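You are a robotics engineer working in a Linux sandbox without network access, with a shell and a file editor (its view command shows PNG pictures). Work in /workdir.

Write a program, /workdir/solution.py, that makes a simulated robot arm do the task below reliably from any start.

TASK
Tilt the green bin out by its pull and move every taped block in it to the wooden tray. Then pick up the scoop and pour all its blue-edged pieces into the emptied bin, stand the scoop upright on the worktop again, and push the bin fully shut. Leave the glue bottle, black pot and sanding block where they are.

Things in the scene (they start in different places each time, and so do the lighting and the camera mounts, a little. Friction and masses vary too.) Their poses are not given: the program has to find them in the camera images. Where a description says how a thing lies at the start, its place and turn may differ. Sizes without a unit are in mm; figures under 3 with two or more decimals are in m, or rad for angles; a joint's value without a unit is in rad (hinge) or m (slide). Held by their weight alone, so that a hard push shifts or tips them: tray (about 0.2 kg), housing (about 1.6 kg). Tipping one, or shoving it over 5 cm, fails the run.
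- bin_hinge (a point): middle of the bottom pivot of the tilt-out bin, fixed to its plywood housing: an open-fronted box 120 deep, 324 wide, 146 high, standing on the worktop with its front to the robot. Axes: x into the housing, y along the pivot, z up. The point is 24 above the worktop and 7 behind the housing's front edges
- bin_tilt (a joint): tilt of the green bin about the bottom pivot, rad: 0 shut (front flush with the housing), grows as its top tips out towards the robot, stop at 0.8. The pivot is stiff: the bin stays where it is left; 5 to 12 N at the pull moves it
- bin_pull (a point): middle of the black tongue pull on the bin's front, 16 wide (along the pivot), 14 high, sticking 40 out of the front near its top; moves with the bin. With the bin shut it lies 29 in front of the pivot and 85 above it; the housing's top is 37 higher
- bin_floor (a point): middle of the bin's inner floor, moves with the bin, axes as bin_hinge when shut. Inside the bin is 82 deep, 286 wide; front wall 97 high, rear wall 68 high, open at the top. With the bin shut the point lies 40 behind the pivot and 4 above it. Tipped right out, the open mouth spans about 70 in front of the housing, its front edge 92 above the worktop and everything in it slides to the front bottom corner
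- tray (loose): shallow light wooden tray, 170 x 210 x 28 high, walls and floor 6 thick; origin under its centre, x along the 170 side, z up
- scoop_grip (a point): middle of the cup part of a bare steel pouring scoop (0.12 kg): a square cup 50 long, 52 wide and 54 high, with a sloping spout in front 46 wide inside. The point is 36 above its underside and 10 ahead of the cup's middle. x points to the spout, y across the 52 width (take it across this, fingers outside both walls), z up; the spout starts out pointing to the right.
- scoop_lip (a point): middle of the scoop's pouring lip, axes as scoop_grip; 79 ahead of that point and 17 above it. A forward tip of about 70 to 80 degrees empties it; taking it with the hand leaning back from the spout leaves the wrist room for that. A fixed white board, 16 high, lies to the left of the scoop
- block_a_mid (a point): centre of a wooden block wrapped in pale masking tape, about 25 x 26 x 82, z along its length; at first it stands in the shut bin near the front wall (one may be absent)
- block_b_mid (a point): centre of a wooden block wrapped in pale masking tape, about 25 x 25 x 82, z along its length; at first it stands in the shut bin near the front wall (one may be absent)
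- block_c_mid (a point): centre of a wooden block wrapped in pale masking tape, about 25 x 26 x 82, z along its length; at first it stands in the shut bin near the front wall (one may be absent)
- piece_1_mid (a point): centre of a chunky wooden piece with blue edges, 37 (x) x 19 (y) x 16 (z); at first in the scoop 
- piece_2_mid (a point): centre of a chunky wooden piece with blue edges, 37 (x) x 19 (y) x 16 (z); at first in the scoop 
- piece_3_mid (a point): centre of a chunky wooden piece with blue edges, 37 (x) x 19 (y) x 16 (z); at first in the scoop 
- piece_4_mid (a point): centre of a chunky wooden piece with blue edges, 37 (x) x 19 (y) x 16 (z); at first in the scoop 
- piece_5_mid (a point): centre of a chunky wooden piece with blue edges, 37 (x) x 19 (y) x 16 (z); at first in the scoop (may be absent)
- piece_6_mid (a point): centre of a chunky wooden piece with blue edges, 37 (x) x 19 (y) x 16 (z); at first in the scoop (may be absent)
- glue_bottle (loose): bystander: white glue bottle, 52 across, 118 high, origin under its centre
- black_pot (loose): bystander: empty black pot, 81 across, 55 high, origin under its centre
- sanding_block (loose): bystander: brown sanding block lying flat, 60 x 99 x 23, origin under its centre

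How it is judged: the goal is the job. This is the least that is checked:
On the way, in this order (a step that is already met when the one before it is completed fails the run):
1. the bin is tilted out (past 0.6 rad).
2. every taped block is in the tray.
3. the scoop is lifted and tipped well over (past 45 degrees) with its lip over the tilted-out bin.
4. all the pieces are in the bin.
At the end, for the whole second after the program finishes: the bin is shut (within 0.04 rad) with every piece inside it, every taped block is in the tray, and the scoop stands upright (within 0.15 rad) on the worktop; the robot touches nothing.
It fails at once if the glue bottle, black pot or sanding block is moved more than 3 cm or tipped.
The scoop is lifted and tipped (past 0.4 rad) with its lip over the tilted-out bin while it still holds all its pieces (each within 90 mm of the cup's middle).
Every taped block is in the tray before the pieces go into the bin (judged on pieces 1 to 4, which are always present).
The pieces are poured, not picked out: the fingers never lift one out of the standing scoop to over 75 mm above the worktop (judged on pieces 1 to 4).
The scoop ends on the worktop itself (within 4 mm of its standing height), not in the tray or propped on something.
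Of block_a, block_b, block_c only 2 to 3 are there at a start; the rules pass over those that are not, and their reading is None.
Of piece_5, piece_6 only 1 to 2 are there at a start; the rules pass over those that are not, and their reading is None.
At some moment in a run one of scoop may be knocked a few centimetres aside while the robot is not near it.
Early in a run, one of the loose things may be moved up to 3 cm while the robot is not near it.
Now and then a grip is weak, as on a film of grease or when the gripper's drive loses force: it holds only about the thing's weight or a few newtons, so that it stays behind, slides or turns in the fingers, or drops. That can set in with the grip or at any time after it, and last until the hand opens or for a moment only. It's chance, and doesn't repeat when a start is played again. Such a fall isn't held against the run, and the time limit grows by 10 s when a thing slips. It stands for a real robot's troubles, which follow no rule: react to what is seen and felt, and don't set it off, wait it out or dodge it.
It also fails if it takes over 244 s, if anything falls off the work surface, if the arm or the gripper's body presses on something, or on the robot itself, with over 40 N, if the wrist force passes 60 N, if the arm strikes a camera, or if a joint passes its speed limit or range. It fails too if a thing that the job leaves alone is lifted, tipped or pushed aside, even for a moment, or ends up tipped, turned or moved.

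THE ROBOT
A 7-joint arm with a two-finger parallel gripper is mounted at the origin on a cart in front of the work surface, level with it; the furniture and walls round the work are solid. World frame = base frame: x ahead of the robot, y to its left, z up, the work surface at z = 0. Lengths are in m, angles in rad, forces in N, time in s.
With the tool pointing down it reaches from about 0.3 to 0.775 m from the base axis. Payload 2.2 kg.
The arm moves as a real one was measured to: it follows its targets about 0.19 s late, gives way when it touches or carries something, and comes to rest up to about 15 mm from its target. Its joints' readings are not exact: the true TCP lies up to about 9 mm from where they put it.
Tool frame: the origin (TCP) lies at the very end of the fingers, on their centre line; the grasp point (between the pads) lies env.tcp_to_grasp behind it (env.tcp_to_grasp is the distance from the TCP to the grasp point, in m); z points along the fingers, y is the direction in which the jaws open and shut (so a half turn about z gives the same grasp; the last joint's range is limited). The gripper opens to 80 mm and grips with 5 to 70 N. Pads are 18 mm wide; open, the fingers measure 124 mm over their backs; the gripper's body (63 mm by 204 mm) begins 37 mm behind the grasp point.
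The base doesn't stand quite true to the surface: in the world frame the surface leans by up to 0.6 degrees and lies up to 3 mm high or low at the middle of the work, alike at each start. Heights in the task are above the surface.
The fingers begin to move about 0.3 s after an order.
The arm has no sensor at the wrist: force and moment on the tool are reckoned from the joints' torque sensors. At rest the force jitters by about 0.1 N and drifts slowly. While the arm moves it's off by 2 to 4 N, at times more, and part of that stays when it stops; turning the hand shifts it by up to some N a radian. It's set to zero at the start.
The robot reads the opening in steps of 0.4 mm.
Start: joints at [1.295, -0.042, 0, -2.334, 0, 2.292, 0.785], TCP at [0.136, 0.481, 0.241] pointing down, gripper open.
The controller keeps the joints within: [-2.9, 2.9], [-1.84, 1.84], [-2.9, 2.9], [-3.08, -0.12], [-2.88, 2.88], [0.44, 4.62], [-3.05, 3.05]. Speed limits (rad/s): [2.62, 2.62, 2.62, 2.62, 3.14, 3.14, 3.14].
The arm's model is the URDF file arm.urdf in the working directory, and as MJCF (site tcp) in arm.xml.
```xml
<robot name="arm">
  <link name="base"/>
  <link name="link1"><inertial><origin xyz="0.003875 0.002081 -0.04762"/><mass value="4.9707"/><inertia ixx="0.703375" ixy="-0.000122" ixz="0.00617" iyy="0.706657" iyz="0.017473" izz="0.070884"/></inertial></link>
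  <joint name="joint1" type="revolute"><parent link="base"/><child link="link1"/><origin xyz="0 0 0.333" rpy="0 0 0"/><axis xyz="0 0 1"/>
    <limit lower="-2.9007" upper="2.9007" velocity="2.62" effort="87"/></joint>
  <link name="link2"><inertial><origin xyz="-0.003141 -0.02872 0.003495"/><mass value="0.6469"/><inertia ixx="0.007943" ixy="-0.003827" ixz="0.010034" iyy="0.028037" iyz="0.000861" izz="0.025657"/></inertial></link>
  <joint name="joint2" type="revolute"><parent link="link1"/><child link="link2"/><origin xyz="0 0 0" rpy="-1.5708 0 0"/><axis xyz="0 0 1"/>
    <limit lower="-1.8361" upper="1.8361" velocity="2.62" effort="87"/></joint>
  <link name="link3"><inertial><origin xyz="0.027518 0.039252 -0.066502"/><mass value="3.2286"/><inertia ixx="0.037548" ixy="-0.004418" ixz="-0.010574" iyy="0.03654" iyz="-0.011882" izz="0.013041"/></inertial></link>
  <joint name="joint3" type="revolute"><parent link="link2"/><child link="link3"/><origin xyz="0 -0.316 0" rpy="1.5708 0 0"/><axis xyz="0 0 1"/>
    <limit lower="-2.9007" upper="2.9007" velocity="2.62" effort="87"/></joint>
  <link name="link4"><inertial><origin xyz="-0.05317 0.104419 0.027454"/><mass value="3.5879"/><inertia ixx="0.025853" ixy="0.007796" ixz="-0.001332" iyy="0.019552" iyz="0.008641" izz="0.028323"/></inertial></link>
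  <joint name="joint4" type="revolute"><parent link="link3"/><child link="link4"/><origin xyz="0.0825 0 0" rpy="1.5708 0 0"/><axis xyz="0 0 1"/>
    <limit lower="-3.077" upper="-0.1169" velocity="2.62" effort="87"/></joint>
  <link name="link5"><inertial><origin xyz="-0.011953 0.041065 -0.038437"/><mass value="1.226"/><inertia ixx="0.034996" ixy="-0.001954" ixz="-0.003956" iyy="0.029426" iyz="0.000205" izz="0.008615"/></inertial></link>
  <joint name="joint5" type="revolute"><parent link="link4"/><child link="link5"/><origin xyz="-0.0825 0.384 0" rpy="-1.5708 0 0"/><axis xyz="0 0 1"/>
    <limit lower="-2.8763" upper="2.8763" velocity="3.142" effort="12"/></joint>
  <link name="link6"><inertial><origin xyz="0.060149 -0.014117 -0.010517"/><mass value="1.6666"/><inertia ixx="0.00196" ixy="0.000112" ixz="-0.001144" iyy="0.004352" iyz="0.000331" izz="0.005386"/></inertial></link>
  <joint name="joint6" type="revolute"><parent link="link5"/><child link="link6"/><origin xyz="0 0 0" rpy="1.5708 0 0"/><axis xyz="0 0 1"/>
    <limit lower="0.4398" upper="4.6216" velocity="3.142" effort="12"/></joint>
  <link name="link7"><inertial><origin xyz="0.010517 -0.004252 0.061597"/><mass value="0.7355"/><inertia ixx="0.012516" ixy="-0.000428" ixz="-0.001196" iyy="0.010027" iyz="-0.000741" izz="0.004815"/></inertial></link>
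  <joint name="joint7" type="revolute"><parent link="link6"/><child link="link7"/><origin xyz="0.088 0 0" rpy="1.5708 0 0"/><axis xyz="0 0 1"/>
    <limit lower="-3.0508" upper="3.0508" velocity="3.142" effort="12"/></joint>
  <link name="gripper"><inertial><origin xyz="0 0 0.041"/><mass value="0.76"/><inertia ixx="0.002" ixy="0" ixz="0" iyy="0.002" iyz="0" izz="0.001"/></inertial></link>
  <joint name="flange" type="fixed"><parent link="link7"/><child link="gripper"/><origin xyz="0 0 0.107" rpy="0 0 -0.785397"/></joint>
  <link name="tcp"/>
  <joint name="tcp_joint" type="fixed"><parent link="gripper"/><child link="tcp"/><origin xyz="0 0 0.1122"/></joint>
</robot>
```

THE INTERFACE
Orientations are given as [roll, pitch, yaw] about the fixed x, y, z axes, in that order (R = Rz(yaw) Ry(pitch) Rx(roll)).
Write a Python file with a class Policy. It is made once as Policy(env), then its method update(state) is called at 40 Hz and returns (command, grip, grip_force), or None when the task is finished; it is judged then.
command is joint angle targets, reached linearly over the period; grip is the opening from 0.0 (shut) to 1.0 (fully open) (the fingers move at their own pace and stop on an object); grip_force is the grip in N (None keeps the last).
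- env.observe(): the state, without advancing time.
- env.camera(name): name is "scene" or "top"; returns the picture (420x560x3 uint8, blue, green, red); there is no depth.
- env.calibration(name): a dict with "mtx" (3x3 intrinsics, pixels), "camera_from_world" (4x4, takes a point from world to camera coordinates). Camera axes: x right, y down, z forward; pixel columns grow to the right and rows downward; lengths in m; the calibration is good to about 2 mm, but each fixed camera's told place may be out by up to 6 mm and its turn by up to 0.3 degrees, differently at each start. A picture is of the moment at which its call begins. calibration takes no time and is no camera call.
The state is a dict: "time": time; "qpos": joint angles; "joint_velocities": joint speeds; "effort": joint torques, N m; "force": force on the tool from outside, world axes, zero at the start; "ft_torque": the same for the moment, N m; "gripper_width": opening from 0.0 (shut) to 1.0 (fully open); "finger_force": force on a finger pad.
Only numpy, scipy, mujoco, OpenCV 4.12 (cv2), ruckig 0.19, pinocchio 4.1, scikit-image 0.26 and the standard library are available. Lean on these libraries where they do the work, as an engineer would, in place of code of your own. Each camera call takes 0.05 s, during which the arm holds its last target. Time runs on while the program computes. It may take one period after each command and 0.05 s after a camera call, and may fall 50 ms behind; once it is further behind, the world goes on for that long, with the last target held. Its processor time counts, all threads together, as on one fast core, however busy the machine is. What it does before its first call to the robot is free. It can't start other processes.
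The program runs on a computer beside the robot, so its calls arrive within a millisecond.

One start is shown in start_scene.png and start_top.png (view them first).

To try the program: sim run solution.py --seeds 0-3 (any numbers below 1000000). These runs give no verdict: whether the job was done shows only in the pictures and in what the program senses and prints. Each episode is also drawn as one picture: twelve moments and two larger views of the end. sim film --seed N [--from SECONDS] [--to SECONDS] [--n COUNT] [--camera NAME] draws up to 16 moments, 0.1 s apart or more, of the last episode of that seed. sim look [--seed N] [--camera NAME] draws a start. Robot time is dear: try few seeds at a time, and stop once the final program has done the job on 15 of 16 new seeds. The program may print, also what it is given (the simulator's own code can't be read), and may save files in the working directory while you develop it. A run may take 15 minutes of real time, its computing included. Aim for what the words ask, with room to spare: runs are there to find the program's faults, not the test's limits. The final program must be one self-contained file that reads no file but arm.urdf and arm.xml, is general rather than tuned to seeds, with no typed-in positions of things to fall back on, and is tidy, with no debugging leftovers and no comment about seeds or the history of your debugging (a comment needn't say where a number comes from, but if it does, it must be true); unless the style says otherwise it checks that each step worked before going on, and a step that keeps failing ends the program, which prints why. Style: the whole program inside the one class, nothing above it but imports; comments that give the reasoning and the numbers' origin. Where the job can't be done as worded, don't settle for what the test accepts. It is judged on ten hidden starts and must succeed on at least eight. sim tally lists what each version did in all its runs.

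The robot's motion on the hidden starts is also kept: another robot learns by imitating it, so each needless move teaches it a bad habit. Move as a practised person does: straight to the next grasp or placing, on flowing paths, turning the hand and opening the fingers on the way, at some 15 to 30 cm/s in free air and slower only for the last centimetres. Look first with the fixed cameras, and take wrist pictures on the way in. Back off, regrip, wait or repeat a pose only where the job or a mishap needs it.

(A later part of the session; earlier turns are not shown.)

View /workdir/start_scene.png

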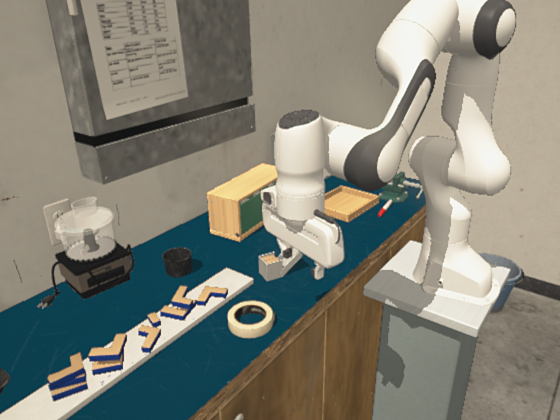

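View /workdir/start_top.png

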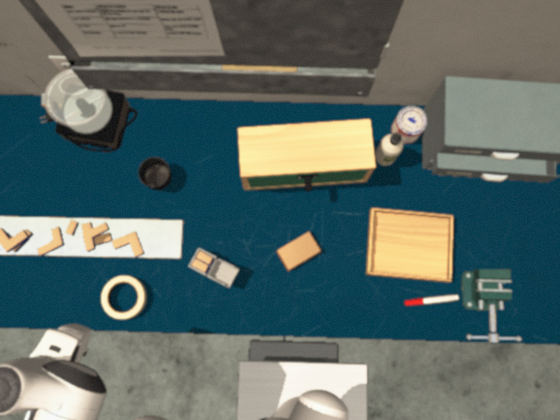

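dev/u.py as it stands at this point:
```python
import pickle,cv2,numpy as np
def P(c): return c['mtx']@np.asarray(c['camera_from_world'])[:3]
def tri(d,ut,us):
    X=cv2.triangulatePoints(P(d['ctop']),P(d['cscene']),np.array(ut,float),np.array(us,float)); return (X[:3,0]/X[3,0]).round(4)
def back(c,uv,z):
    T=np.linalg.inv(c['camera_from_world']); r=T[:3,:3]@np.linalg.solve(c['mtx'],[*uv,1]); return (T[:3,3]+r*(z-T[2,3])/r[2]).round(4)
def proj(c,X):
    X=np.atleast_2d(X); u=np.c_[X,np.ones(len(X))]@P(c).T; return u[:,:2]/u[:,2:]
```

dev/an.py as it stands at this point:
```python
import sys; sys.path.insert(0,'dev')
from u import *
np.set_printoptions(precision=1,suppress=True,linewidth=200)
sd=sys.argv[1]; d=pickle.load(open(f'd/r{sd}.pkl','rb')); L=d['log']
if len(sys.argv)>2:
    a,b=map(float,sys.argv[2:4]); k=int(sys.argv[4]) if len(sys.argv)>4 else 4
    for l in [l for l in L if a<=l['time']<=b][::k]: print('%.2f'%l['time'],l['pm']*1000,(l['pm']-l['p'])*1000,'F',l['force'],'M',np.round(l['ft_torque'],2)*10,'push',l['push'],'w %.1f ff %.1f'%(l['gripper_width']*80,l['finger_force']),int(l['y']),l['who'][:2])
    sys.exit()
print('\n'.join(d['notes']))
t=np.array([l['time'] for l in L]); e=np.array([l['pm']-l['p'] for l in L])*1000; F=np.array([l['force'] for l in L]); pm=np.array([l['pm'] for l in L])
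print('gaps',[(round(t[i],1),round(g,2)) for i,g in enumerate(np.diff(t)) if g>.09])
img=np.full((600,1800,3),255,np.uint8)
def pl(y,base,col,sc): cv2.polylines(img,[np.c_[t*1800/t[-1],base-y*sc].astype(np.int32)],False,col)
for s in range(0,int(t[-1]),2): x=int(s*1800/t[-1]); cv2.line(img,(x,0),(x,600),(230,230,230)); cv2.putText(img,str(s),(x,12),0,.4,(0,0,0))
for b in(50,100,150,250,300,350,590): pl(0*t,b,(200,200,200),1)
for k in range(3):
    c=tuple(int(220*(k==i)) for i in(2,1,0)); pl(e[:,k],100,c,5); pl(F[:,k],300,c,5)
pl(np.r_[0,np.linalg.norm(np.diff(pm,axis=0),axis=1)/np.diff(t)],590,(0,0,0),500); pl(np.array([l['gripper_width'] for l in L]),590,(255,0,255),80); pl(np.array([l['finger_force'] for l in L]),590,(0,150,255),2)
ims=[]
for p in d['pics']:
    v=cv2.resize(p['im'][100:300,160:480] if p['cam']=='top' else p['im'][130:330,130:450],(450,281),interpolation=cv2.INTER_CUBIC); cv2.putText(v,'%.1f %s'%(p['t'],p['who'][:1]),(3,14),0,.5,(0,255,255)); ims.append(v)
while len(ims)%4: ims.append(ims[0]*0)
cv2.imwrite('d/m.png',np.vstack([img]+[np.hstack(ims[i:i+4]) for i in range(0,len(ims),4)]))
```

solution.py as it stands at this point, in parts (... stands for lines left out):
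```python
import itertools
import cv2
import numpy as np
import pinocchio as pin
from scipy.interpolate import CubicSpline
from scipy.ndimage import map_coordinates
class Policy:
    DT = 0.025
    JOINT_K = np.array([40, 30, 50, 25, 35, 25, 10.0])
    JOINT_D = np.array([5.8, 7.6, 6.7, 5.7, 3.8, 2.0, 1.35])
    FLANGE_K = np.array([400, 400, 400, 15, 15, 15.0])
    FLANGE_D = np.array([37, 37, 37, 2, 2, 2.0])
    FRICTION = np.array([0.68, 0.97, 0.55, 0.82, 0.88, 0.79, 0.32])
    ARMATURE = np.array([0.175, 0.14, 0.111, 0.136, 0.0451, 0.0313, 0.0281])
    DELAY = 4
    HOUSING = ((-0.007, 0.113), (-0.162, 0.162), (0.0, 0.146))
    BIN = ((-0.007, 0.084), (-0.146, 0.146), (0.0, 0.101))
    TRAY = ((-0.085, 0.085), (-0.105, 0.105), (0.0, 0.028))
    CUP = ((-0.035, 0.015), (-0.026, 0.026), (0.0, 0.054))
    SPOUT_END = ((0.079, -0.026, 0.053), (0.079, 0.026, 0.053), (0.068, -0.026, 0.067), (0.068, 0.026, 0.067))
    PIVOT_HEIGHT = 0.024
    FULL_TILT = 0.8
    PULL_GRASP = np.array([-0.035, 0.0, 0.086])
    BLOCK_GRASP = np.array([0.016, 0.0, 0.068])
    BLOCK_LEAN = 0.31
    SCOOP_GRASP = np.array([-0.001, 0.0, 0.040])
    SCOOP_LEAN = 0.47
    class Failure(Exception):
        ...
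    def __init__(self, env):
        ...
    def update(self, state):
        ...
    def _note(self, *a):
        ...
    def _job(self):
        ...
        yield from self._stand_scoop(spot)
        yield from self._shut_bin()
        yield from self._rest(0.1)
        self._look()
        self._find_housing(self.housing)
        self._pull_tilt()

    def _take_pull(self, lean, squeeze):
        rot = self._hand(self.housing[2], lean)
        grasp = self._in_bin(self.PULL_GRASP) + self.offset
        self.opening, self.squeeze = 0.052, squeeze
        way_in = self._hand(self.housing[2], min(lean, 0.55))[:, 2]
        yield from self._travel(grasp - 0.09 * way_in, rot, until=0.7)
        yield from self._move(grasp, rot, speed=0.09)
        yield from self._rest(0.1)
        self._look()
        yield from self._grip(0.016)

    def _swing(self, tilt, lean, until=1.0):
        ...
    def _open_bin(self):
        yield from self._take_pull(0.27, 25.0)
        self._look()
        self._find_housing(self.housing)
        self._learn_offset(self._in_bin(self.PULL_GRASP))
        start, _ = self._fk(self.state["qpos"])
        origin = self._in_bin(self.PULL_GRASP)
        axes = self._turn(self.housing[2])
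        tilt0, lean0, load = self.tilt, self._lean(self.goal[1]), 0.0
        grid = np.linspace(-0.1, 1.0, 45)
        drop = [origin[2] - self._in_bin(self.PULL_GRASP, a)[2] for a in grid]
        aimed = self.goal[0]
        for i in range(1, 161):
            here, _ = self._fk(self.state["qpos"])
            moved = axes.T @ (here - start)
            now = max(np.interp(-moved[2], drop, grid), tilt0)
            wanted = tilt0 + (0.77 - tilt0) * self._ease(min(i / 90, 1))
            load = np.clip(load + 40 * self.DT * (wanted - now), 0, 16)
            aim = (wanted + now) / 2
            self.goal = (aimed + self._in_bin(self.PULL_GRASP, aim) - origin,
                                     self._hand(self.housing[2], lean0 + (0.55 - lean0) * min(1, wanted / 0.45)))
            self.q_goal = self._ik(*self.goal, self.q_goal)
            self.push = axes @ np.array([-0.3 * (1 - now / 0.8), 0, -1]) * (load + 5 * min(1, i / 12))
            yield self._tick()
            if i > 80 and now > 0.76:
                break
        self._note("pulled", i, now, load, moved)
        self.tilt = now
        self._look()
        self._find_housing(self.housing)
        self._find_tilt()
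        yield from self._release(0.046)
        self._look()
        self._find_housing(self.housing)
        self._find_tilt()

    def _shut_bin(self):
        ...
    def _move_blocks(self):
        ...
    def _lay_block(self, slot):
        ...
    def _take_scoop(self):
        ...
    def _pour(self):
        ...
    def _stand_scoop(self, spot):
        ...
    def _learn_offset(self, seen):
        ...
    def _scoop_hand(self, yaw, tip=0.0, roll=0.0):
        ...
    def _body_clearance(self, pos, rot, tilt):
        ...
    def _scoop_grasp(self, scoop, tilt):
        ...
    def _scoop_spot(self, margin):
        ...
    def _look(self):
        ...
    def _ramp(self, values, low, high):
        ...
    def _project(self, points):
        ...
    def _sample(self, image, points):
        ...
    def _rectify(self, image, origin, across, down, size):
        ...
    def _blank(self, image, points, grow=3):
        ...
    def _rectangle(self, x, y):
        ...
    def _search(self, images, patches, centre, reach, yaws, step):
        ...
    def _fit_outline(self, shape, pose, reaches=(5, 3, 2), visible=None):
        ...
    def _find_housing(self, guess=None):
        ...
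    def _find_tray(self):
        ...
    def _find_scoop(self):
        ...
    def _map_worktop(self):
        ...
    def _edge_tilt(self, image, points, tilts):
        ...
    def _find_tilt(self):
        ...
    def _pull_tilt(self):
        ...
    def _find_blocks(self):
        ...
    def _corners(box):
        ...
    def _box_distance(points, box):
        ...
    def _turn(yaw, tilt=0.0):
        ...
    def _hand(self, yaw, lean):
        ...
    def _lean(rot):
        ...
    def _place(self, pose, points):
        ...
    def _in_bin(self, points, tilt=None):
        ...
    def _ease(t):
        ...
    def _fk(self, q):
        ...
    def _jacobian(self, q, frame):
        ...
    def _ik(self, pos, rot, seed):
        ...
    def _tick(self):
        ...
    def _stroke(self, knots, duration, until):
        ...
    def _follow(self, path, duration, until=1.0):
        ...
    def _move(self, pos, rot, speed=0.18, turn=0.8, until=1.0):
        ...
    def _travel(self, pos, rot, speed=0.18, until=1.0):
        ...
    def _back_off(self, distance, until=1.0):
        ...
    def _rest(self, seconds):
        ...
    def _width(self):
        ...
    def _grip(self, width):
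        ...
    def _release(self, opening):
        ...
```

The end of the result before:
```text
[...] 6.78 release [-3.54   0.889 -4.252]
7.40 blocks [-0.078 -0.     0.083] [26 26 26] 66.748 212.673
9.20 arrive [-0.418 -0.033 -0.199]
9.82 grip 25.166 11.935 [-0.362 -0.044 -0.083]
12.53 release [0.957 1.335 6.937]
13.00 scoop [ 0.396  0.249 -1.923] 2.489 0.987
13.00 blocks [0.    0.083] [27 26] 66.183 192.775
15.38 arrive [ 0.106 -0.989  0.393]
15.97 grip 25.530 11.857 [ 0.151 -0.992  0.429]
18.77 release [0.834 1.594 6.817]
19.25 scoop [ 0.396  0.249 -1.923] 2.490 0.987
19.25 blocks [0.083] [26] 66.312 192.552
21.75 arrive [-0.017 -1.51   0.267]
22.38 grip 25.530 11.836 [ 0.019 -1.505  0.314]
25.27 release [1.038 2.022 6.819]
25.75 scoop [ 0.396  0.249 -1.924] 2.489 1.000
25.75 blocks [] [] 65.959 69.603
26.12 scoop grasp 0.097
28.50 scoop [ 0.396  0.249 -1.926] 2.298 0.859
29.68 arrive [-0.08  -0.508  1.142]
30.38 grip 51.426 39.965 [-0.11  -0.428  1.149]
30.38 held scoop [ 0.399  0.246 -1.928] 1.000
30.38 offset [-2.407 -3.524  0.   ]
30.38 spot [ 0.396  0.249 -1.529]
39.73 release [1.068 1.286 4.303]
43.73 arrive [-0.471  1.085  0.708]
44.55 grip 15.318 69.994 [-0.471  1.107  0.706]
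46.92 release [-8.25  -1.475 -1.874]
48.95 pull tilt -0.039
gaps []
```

```bash
cd /workdir; cat > dev/ends.py <<'E'
import sys,cv2,glob,os,numpy as np
o=[]
for s in sys.argv[1:]:
    f=max(glob.glob(f'pics/film_*_{s}.png'),key=os.path.getmtime); a=cv2.imread(f)[675:]
    v=np.hstack([a[110:350,170:520],a[150:390,600+190:600+440]]); v=cv2.convertScaleAbs(v,alpha=1.35); cv2.putText(v,s,(3,16),0,.6,(0,255,255)); o.append(v)
while len(o)%3:o.append(o[0]*0)
cv2.imwrite('d/m2.png',np.vstack([np.hstack(o[i:i+3]) for i in range(0,len(o),3)]))
E
python3 dev/ends.py 1 2 3 4 5 6 7 8 9; python3 dev/an.py 8 14 30 6 | cut -c1-150; cat > dev/hand.py <<'E'
import sys; sys.path.insert(0,'dev'); sys.path.insert(0,'.')
from u import *
import solution
class E: tcp_to_grasp=.0088
p=solution.Policy(E); out=[]
for sd in range(2,10):
    d=pickle.load(open(f'd/r{sd}.pkl','rb')); off=d['pics'][-1]['offset']
    k=[x for x in d['pics'] if x['who'][:1]==['_take_pull']][0]
    g,R=p._fk(k['st']['qpos']); st=.0004
    o=g-off+R@[.07,-.15,-.06]
    H=P(d['ctop'])@np.array([[*(R[:,1]*st),0],[*(-R[:,0]*st),0],[*o,1]]).T
    v=cv2.warpPerspective(k['im'],H,(750,350),flags=cv2.INTER_CUBIC|cv2.WARP_INVERSE_MAP)
    cv2.rectangle(v,(375-255,175-79),(375+255,175+79),(0,0,255)); out.append(v)
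cv2.imwrite('d/m.png',np.vstack([np.hstack(out[i:i+2]) for i in range(0,8,2)]))
E
python3 dev/hand.py
```

View /workdir/d/m2.png

View /workdir/d/m.png

```text
14.00 [549.   28.7  83.3] [1.2 0.1 1.8] F [-2.   7.1 -0.2] M [ 0.1  3.1 -4.3] push [0. 0. 0.] w 43.8 ff 0.4 1 ['_grip', '_move_blocks']
14.15 [549.   28.7  83.3] [1.2 0.1 1.8] F [-2.2  7.1 -0.2] M [ 0.4  3.6 -4.3] push [0. 0. 0.] w 30.3 ff 0.3 1 ['_grip', '_move_blocks']
14.30 [549.   28.7  83.3] [1.2 0.  1.8] F [-2.   7.4  0. ] M [ 1.2  3.1 -3.9] push [0. 0. 0.] w 25.5 ff 12.2 0 ['_stroke', '_follow']
14.45 [548.1  28.6  83.7] [0.9 0.1 0.9] F [ 1.3  7.  -0.7] M [ 0.9 -0.3 -4.2] push [0. 0. 0.] w 25.5 ff 3.0 0 ['_stroke', '_follow']
14.60 [538.5  28.1  95.6] [-1.1  0.1 -1. ] F [ 0.7  6.5 -4.9] M [-0.6  1.7 -4.5] push [0. 0. 0.] w 25.5 ff 2.2 0 ['_stroke', '_follow']
14.75 [521.4  26.8 125.8] [-2.3 -0.1  0.1] F [-0.7  6.6 -3.6] M [-0.4  2.4 -4.4] push [0. 0. 0.] w 11.7 ff 0.0 0 ['_stroke', '_follow']
14.90 [503.5  25.7 162.4] [-1.8  0.1  3.1] F [-2.3  5.6 -2.2] M [-0.3  2.6 -3. ] push [0. 0. 0.] w 0.4 ff 0.0 0 ['_stroke', '_travel']
15.05 [490.4  22.5 185.8] [-1.9  0.6  2.7] F [-1.9  6.  -1.8] M [-0.1  2.5 -3.1] push [0. 0. 0.] w 0.4 ff 0.0 0 ['_stroke', '_travel']
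15.20 [486.6  11.8 188.6] [-1.9  0.4 -1. ] F [ 0.1  9.  -0.5] M [ 1.9  3.4 -5.6] push [0. 0. 0.] w 0.4 ff 0.0 0 ['_stroke', '_travel']
15.35 [488.5  -9.7 184.4] [-0.6 -0.7 -2.9] F [-0.7  8.4 -2.5] M [ 1.1  2.8 -4.5] push [0. 0. 0.] w 0.4 ff 0.0 0 ['_stroke', '_travel']
15.50 [491.5 -41.4 181.6] [ 1.5 -1.4 -2.1] F [-1.   8.9 -1.4] M [ 1.5  3.1 -4.6] push [0. 0. 0.] w 0.4 ff 0.0 0 ['_stroke', '_travel']
15.65 [492.7 -81.2 177.8] [ 1.4 -1.1 -1.2] F [-0.3  8.8 -3. ] M [ 0.7  2.  -4.7] push [0. 0. 0.] w 0.4 ff 0.0 0 ['_stroke', '_travel']
15.80 [ 493.8 -127.4  172.8] [ 1.1 -0.5 -0.8] F [-0.9  7.9 -1.2] M [ 1.9  3.3 -3.9] push [0. 0. 0.] w 0.4 ff 0.0 0 ['_stroke', '_travel']
15.95 [ 495.5 -177.1  167.2] [ 1.3 -0.3 -0.6] F [-0.3  7.8 -1.1] M [ 1.9  3.1 -4.2] push [0. 0. 0.] w 0.4 ff 0.0 0 ['_stroke', '_travel']
16.10 [ 497.3 -226.1  161.6] [ 1.5 -0.2 -0.5] F [-1.   7.9 -0.7] M [ 2.2  3.4 -3.5] push [0. 0. 0.] w 0.4 ff 0.0 0 ['_stroke', '_travel']
16.25 [ 498.6 -270.6  156.4] [ 1.4  0.  -0.2] F [-0.8  7.1  0.1] M [ 2.4  3.6 -2.9] push [0. 0. 0.] w 0.4 ff 0.0 0 ['_stroke', '_follow']
16.40 [ 499.3 -307.2  145.8] [0.8 0.4 0.4] F [-0.2  6.5 -0.8] M [ 1.   2.7 -3.2] push [0. 0. 0.] w 0.4 ff 0.0 0 ['_stroke', '_follow']
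16.55 [ 500.  -333.8  121.3] [ 0.6  0.8 -0.1] F [0.8 8.  0.5] M [ 2.9  3.4 -4.2] push [0. 0. 0.] w 0.4 ff 0.0 0 ['_stroke', '_follow']
16.70 [ 500.  -349.7   90.2] [ 0.2  1.  -1.5] F [0.9 7.3 0.6] M [ 4.2  4.3 -3.8] push [0. 0. 0.] w 0.4 ff 0.0 1 ['_stroke', '_follow']
16.85 [ 499.5 -356.3   67.6] [-0.2  1.1 -1.5] F [-0.3  6.1 -1. ] M [ 2.9  3.9 -2.2] push [0. 0. 0.] w 0.4 ff 0.0 1 ['_stroke', '_follow']
17.00 [ 495.8 -354.6   58.5] [-0.4  2.  -0.3] F [0.4 5.2 0.5] M [ 3.4  3.8 -2.2] push [0. 0. 0.] w 0.4 ff 0.0 1 ['_stroke', '_follow']
17.15 [ 487.  -349.7   51.1] [-1.3  3.2  0.5] F [ 0.3  6.7 -0.5] M [ 2.8  3.3 -2.7] push [0. 0. 0.] w 0.4 ff 0.0 1 ['_stroke', '_follow']
17.30 [ 478.  -345.5   39.2] [-2.5  3.5  0.6] F [ 0.5  7.  -0.7] M [ 3.1  3.6 -3.3] push [0. 0. 0.] w 0.4 ff 0.0 1 ['_stroke', '_follow']
17.45 [ 473.7 -343.5   28.3] [-2.4  3.4  0.5] F [-0.5  7.4 -0.3] M [ 3.5  4.  -2.5] push [0. 0. 0.] w 0.4 ff 0.0 1 ['_stroke', '_follow']
17.60 [ 472.8 -342.5   24.1] [-2.   3.7  0.8] F [-1.   7.2 -0.7] M [ 3.3  3.9 -2. ] push [0. 0. 0.] w 0.4 ff 0.0 1 ['_release', '_lay_block']
17.75 [ 472.7 -342.5   24.1] [-1.8  3.4  1. ] F [-0.9  6.5 -1.1] M [ 2.2  3.3 -1.7] push [0. 0. 0.] w 0.4 ff 0.0 1 ['_release', '_lay_block']
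17.90 [ 470.7 -340.1   24.7] [-2.3  2.9  0.7] F [ 1.3  6.4 -0.8] M [ 2.8  3.2 -3.4] push [0. 0. 0.] w 0.4 ff 0.0 1 ['_release', '_lay_block']
18.05 [ 470.4 -339.7   24.7] [-2.4  2.9  0.7] F [ 1.4  6.6 -1.8] M [ 1.9  2.9 -3.6] push [0. 0. 0.] w 11.3 ff 0.0 1 ['_release', '_lay_block']
18.20 [ 470.4 -339.7   24.7] [-2.4  2.9  0.7] F [ 1.6  6.8 -1.7] M [ 2.2  2.8 -3.7] push [0. 0. 0.] w 25.9 ff 0.0 1 ['_release', '_lay_block']
18.40 [ 470.4 -339.7   24.7] [-2.4  2.9  0.7] F [ 2.3  6.5 -2.5] M [ 1.2  2.4 -4.2] push [0. 0. 0.] w 44.1 ff 0.0 0 ['_stroke', '_follow']
18.55 [ 471.  -340.1   27.2] [-1.8  2.4 -0.1] F [ 0.7  6.9 -4.9] M [ 1.6  3.2 -3. ] push [0. 0. 0.] w 46.0 ff 0.0 0 ['_stroke', '_follow']
18.70 [ 473.  -341.2   56.9] [ 0.2  1.3 -0.2] F [ 0.1  6.6 -3.7] M [ 2.4  3.6 -2.4] push [0. 0. 0.] w 46.0 ff 0.0 0 ['_stroke', '_travel']
18.85 [ 473.8 -342.4  110.5] [1.  0.  4.6] F [ 0.6  8.  -1.4] M [ 0.9  2.  -3.6] push [0. 0. 0.] w 46.0 ff 0.0 0 ['_stroke', '_travel']
19.00 [ 472.9 -338.   144.9] [-0.3  0.5  5.6] F [-0.3  5.1  0.5] M [ 0.2  2.1 -2.3] push [0. 0. 0.] w 46.0 ff 0.0 0 ['_stroke', '_travel']
19.15 [ 472.5 -323.3  142.5] [-1.9  2.7 -1.8] F [-0.8  5.2 -1.2] M [ 2.1  4.1 -2. ] push [0. 0. 0.] w 46.0 ff 0.0 0 ['_stroke', '_travel']
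19.30 [ 476.4 -300.5  140.1] [-0.4  2.  -4.8] F [-0.6  4.3 -2.3] M [ 0.7  3.2 -1.8] push [0. 0. 0.] w 46.0 ff 0.0 0 ['_stroke', '_travel']
19.45 [ 481.5 -266.8  144.1] [ 1.3  1.4 -1.4] F [-1.7  5.1 -1.7] M [ 0.7  3.2 -1.3] push [0. 0. 0.] w 46.0 ff 0.0 0 ['_stroke', '_travel']
19.60 [ 485.7 -223.   147.5] [1.2 2.1 1. ] F [ 0.4  6.3 -0.8] M [ 1.5  3.1 -3.5] push [0. 0. 0.] w 46.0 ff 0.0 0 ['_stroke', '_travel']
19.75 [ 489.5 -174.   147.7] [0.2 2.5 0.2] F [-0.9  4.7 -1.2] M [ 1.2  3.3 -2. ] push [0. 0. 0.] w 46.0 ff 0.0 0 ['_stroke', '_travel']
19.90 [ 494.4 -124.9  147.5] [ 0.1  1.5 -1. ] F [-0.1  5.1  0.5] M [ 2.2  4.1 -2.6] push [0. 0. 0.] w 46.0 ff 0.0 0 ['_stroke', '_travel']
20.05 [499.8 -78.6 148.6] [ 0.8  0.3 -0.9] F [-2.2  6.  -2.5] M [ 0.5  2.8 -2. ] push [0. 0. 0.] w 46.0 ff 0.0 0 ['_stroke', '_travel']
20.20 [504.1 -38.2 149.7] [ 1.  -0.3 -0.6] F [-1.3  3.9 -0.6] M [ 1.3  3.8 -1.3] push [0. 0. 0.] w 46.0 ff 0.0 0 ['_stroke', '_follow']
20.35 [507.6  -7.1 149.4] [ 0.6 -0.7 -0. ] F [-1.5  3.9 -0.6] M [ 0.8  3.7 -1.4] push [0. 0. 0.] w 46.0 ff 0.0 0 ['_stroke', '_follow']
20.50 [515.7  12.9 139.4] [ 0.7 -1.5  0.2] F [-4.8  4.9  0.5] M [ 1.2  5.1 -0.4] push [0. 0. 0.] w 46.0 ff 0.0 0 ['_stroke', '_follow']
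20.65 [528.2  22.8 118.6] [ 1.3 -2.4 -0.9] F [-2.6  6.2 -0.9] M [ 1.   4.1 -2.6] push [0. 0. 0.] w 46.0 ff 0.0 0 ['_stroke', '_follow']
20.80 [540.1  26.3  96.7] [ 1.6 -2.2 -1.7] F [-2.9  5.1  0.1] M [ 1.3  5.4 -1.9] push [0. 0. 0.] w 46.0 ff 0.0 0 ['_stroke', '_follow']
20.95 [547.7  26.9  84.5] [ 1.8 -2.1 -0.2] F [-1.2  6.3  0.9] M [ 1.2  3.  -3.2] push [0. 0. 0.] w 46.0 ff 0.6 0 ['_stroke', '_follow']
21.10 [549.3  26.9  83.5] [ 1.5 -2.2  2. ] F [-3.   4.6 -0.1] M [ 0.5  4.1 -1.5] push [0. 0. 0.] w 46.0 ff 0.2 0 ['_grip', '_move_blocks']
21.25 [549.1  27.   83.4] [ 1.4 -2.1  1.9] F [-2.6  3.8 -0.2] M [ 0.   3.1 -1.2] push [0. 0. 0.] w 46.0 ff 0.4 0 ['_grip', '_move_blocks']
21.40 [549.1  27.1  83.3] [ 1.3 -2.   1.9] F [-2.2  3.6 -0.5] M [-0.8  2.8 -1.8] push [0. 0. 0.] w 43.8 ff 0.4 1 ['_grip', '_move_blocks']
21.55 [549.1  27.1  83.3] [ 1.3 -2.   1.8] F [-2.   3.9 -1.2] M [-0.8  2.7 -2. ] push [0. 0. 0.] w 30.3 ff 0.3 1 ['_grip', '_move_blocks']
21.70 [549.1  27.1  83.3] [ 1.3 -2.   1.8] F [-2.4  4.2 -1. ] M [ 0.1  2.4 -1.3] push [0. 0. 0.] w 25.5 ff 12.1 0 ['_stroke', '_follow']
21.85 [547.7  27.2  84.7] [ 1.3 -1.8  0.8] F [ 0.1  4.8 -1.8] M [ 0.4  1.  -2.2] push [0. 0. 0.] w 25.5 ff 12.1 0 ['_stroke', '_follow']
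22.00 [535.8  27.6  98.8] [-1.6 -0.7 -1.7] F [ 1.3  6.  -3.6] M [ 0.1  3.1 -4.5] push [0. 0. 0.] w 25.5 ff 11.8 0 ['_stroke', '_follow']
22.15 [518.   27.3 131.3] [-2.5  0.1 -0.1] F [ 0.1  4.1 -2.2] M [-0.1  3.5 -2.9] push [0. 0. 0.] w 25.5 ff 11.8 0 ['_stroke', '_travel']
22.30 [500.9  26.7 167.5] [-1.8  1.1  3.2] F [-1.   6.  -2.3] M [-0.2  2.4 -3.8] push [0. 0. 0.] w 25.5 ff 11.8 0 ['_stroke', '_travel']
22.45 [489.2  20.7 187.2] [-1.9  1.   2.2] F [-1.   7.5 -1.4] M [ 0.6  3.1 -4.2] push [0. 0. 0.] w 25.5 ff 11.8 0 ['_stroke', '_travel']
22.60 [487.    3.2 186.4] [-2.1 -0.1 -1.7] F [-1.7  7.4 -0. ] M [ 2.   5.1 -3.4] push [0. 0. 0.] w 25.5 ff 11.8 0 ['_stroke', '_travel']
22.75 [490.4 -26.5 180.6] [-0.1 -0.9 -3.4] F [-2.8  7.8 -1.3] M [ 2.   4.4 -2.9] push [0. 0. 0.] w 25.5 ff 11.8 0 ['_stroke', '_travel']
22.90 [494.3 -67.2 176.2] [ 1.7 -1.4 -2. ] F [-1.2  8.5 -1.1] M [ 2.2  3.8 -3.9] push [0. 0. 0.] w 25.5 ff 11.8 0 ['_stroke', '_travel']
23.05 [ 496.4 -114.7  170.4] [ 1.5 -1.2 -1. ] F [-2.6  7.7 -0.5] M [ 2.2  4.3 -2.7] push [0. 0. 0.] w 25.5 ff 11.8 0 ['_stroke', '_travel']
23.20 [ 498.5 -163.6  163.5] [ 1.1 -0.3 -0.9] F [ 0.4  8.4 -1.8] M [ 1.7  3.2 -4.5] push [0. 0. 0.] w 25.5 ff 11.8 0 ['_stroke', '_travel']
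23.35 [ 500.9 -209.3  157.1] [ 1.2  0.1 -0.7] F [-2.3  8.2 -0.8] M [ 2.7  4.4 -2.6] push [0. 0. 0.] w 25.5 ff 11.8 0 ['_stroke', '_follow']
23.50 [ 502.8 -247.1  147.5] [1.2 0.  0.1] F [-0.   6.8 -0.2] M [ 1.7  3.3 -3.2] push [0. 0. 0.] w 25.5 ff 11.8 0 ['_stroke', '_follow']
23.65 [ 503.6 -272.1  124.3] [ 0.6  0.6 -0.4] F [ 0.4  8.2 -0.2] M [ 2.6  3.5 -4. ] push [0. 0. 0.] w 25.5 ff 11.8 0 ['_stroke', '_follow']
23.80 [ 503.7 -284.4   93.7] [ 0.1  1.1 -1.7] F [-1.   6.7  0.1] M [ 3.9  4.7 -1.9] push [0. 0. 0.] w 25.5 ff 11.8 0 ['_stroke', '_follow']
23.95 [ 503.5 -287.2   70. ] [-0.   1.3 -1.7] F [-0.4  6.  -1.6] M [ 3.   4.1 -2.1] push [0. 0. 0.] w 25.5 ff 11.8 1 ['_stroke', '_follow']
24.10 [ 501.2 -285.4   59.7] [ 0.3  1.8 -0.2] F [3.8 7.3 2.2] M [ 2.3 -0.4 -5.2] push [0. 0. 0.] w 25.5 ff 12.0 1 ['_stroke', '_follow']
24.25 [ 496.  -282.9   56.8] [2.5 0.7 4.4] F [0.9 6.7 2.5] M [ 1.1 -1.1 -2.5] push [0. 0. 0.] w 25.5 ff 12.0 1 ['_stroke', '_follow']
24.40 [ 487.3 -278.7   47.4] [2.  0.9 6.7] F [1.  7.1 2.3] M [ 2.2  0.3 -3.3] push [0. 0. 0.] w 25.5 ff 12.0 1 ['_stroke', '_follow']
24.55 [ 481.2 -275.3   35.7] [0.9 1.9 6.4] F [1.1 5.8 2.9] M [ 2.5  2.5 -4.1] push [0. 0. 0.] w 25.5 ff 12.0 1 ['_stroke', '_follow']
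24.70 [ 479.3 -274.    29.5] [0.7 2.3 5.9] F [-1.4  5.9  1.8] M [ 1.7  2.5 -2.2] push [0. 0. 0.] w 25.5 ff 12.0 1 ['_stroke', '_follow']
24.85 [ 479.2 -274.    29.2] [0.7 2.3 6. ] F [0.1 6.4 0.4] M [ 1.7  2.2 -3.1] push [0. 0. 0.] w 25.5 ff 12.0 1 ['_release', '_lay_block']
25.00 [ 478.1 -271.8   31. ] [-1.   2.7  3.2] F [ 1.9  7.1 -0.7] M [ 3.3  3.4 -4. ] push [0. 0. 0.] w 25.5 ff 12.0 1 ['_release', '_lay_block']
25.15 [ 477.7 -271.1   31.4] [-1.5  2.9  2.2] F [ 0.4  6.6 -1.3] M [ 2.4  3.  -2.6] push [0. 0. 0.] w 33.9 ff 0.0 1 ['_release', '_lay_block']
25.35 [ 477.7 -271.1   31.4] [-1.5  2.9  2.2] F [ 0.3  5.8 -1.7] M [ 1.8  3.2 -2.6] push [0. 0. 0.] w 45.6 ff 0.0 0 ['_stroke', '_follow']
25.50 [ 478.4 -272.    42.8] [-0.8  2.  -0.5] F [ 0.7  7.7 -5.6] M [ 1.9  3.4 -3. ] push [0. 0. 0.] w 46.0 ff 0.0 0 ['_stroke', '_follow']
25.65 [ 479.8 -273.9   87.8] [0.6 0.1 1.4] F [ 0.5  6.5 -2.9] M [ 1.5  2.8 -2.5] push [0. 0. 0.] w 46.0 ff 0.0 0 ['_stroke', '_travel']
25.80 [ 480.2 -273.5  137.6] [ 0.9 -0.4  6. ] F [-0.4  8.3 -0.3] M [ 0.8  1.9 -2.8] push [0. 0. 0.] w 46.0 ff 0.0 0 ['_stroke', '_travel']
25.95 [ 478.5 -266.6  151.9] [-0.9  1.4  2.9] F [0.2 4.7 1.3] M [ 1.8  2.9 -2.4] push [0. 0. 0.] w 46.0 ff 0.0 0 ['_stroke', '_travel']
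26.10 [ 477.  -252.7  145.8] [-2.8  2.7 -3.5] F [-0.5  4.7 -0.7] M [ 2.5  4.1 -1.9] push [0. 0. 0.] w 46.0 ff 0.0 0 ['_stroke', '_travel']
26.25 [ 480.6 -233.   146.9] [-0.1  1.1 -2.5] F [-0.3  3.9 -1.5] M [ 1.1  3.1 -1.9] push [0. 0. 0.] w 46.0 ff 0.0 0 ['_stroke', '_travel']
26.40 [ 483.3 -202.8  149.5] [ 1.4  1.  -0.1] F [-1.1  7.  -2.8] M [ 0.1  2.2 -2.4] push [0. 0. 0.] w 46.0 ff 0.0 0 ['_stroke', '_travel']
26.55 [ 484.  -163.3  149.6] [ 0.4  2.1 -0.2] F [-1.3  5.1 -2. ] M [ 0.7  2.8 -1.7] push [0. 0. 0.] w 46.0 ff 0.0 0 ['_stroke', '_travel']
26.70 [ 485.4 -118.6  149.3] [ 0.   2.  -0.8] F [-1.4  6.5 -1.9] M [ 0.8  2.9 -2.3] push [0. 0. 0.] w 46.0 ff 0.0 0 ['_stroke', '_travel']
26.85 [488.1 -70.5 149.6] [ 0.8  1.2 -0.7] F [-0.3  5.2 -0.9] M [ 1.3  3.1 -2.6] push [0. 0. 0.] w 46.0 ff 0.0 0 ['_stroke', '_travel']
27.00 [490.7 -20.6 150. ] [ 1.3  0.8 -0.6] F [-1.3  6.2 -2. ] M [ 0.5  1.6 -2.1] push [0. 0. 0.] w 46.0 ff 0.0 0 ['_stroke', '_travel']
27.15 [492.6  28.4 150.4] [ 1.3  0.5 -0.4] F [-0.9  4.7  0. ] M [ 1.7  3.8 -2.1] push [0. 0. 0.] w 46.0 ff 0.0 0 ['_stroke', '_travel']
27.30 [495.   73.5 150.8] [ 1.8 -0.  -0.3] F [-1.3  3.8 -2. ] M [ 0.3  2.8 -1.1] push [0. 0. 0.] w 46.0 ff 0.0 0 ['_stroke', '_travel']
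27.45 [496.5 112.7 150.8] [ 1.8 -0.4 -0.5] F [-2.3  2.9 -2.7] M [-0.3  2.5 -0.1] push [0. 0. 0.] w 46.0 ff 0.0 0 ['_stroke', '_follow']
27.60 [497.8 143.9 149.6] [ 1.  -0.9 -0.4] F [-1.3  4.1 -1.4] M [ 0.4  3.  -1.8] push [0. 0. 0.] w 46.0 ff 0.0 0 ['_stroke', '_follow']
27.75 [504.5 165.9 139.7] [ 0.9 -1.8  0.2] F [-3.1  4.9 -0.3] M [ 0.9  4.3 -1.6] push [0. 0. 0.] w 46.0 ff 0.0 0 ['_stroke', '_follow']
27.90 [516.7 180.6 119.3] [ 1.6 -1.8 -0.3] F [-1.9  4.9  0.7] M [ 1.6  4.9 -2.1] push [0. 0. 0.] w 46.0 ff 0.0 0 ['_stroke', '_follow']
28.05 [528.3 188.3  97. ] [ 1.4 -1.4 -1.4] F [-1.8  6.6 -0.8] M [ 1.5  4.3 -3.3] push [0. 0. 0.] w 46.0 ff 0.0 0 ['_stroke', '_follow']
28.20 [536.1 190.6  85.2] [ 1.8 -1.   0.4] F [-0.8  3.5  0.6] M [ 0.6  2.7 -1.5] push [0. 0. 0.] w 46.0 ff 0.6 0 ['_stroke', '_follow']
28.35 [537.6 190.7  84.1] [ 1.5 -1.   2.6] F [-2.7  6.   0.2] M [ 1.1  4.2 -2.6] push [0. 0. 0.] w 46.0 ff 0.3 0 ['_grip', '_move_blocks']
28.50 [537.4 190.6  84. ] [ 1.4 -1.1  2.5] F [-2.   5.4  0.7] M [ 1.2  3.3 -2.2] push [0. 0. 0.] w 46.0 ff 0.5 0 ['_grip', '_move_blocks']
28.65 [537.4 190.6  84. ] [ 1.3 -1.1  2.5] F [-1.8  5.   1. ] M [-0.3  3.  -3. ] push [0. 0. 0.] w 43.8 ff 0.5 1 ['_grip', '_move_blocks']
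28.80 [537.3 190.5  83.9] [ 1.3 -1.2  2.4] F [-2.3  5.2  0.2] M [ 0.3  3.  -2.5] push [0. 0. 0.] w 30.3 ff 0.8 1 ['_grip', '_move_blocks']
28.95 [537.3 190.5  83.9] [ 1.3 -1.2  2.4] F [-1.8  5.8  0.4] M [ 1.2  2.2 -2.4] push [0. 0. 0.] w 25.5 ff 12.4 0 ['_stroke', '_follow']
29.10 [536.8 190.6  84.5] [ 1.5 -1.   1.7] F [ 0.5  5.3 -0.9] M [ 0.9  0.1 -2.5] push [0. 0. 0.] w 25.5 ff 12.3 0 ['_stroke', '_follow']
29.25 [527.2 190.2  95.1] [-0.7 -0.9 -1.5] F [-1.   4.8 -5.2] M [-0.8  2.2 -2.6] push [0. 0. 0.] w 25.5 ff 11.8 0 ['_stroke', '_follow']
29.40 [509.1 190.  124.5] [-2.9 -0.  -1.3] F [ 0.1  6.2 -4.9] M [-0.5  1.9 -4.5] push [0. 0. 0.] w 25.5 ff 11.8 0 ['_stroke', '_follow']
```

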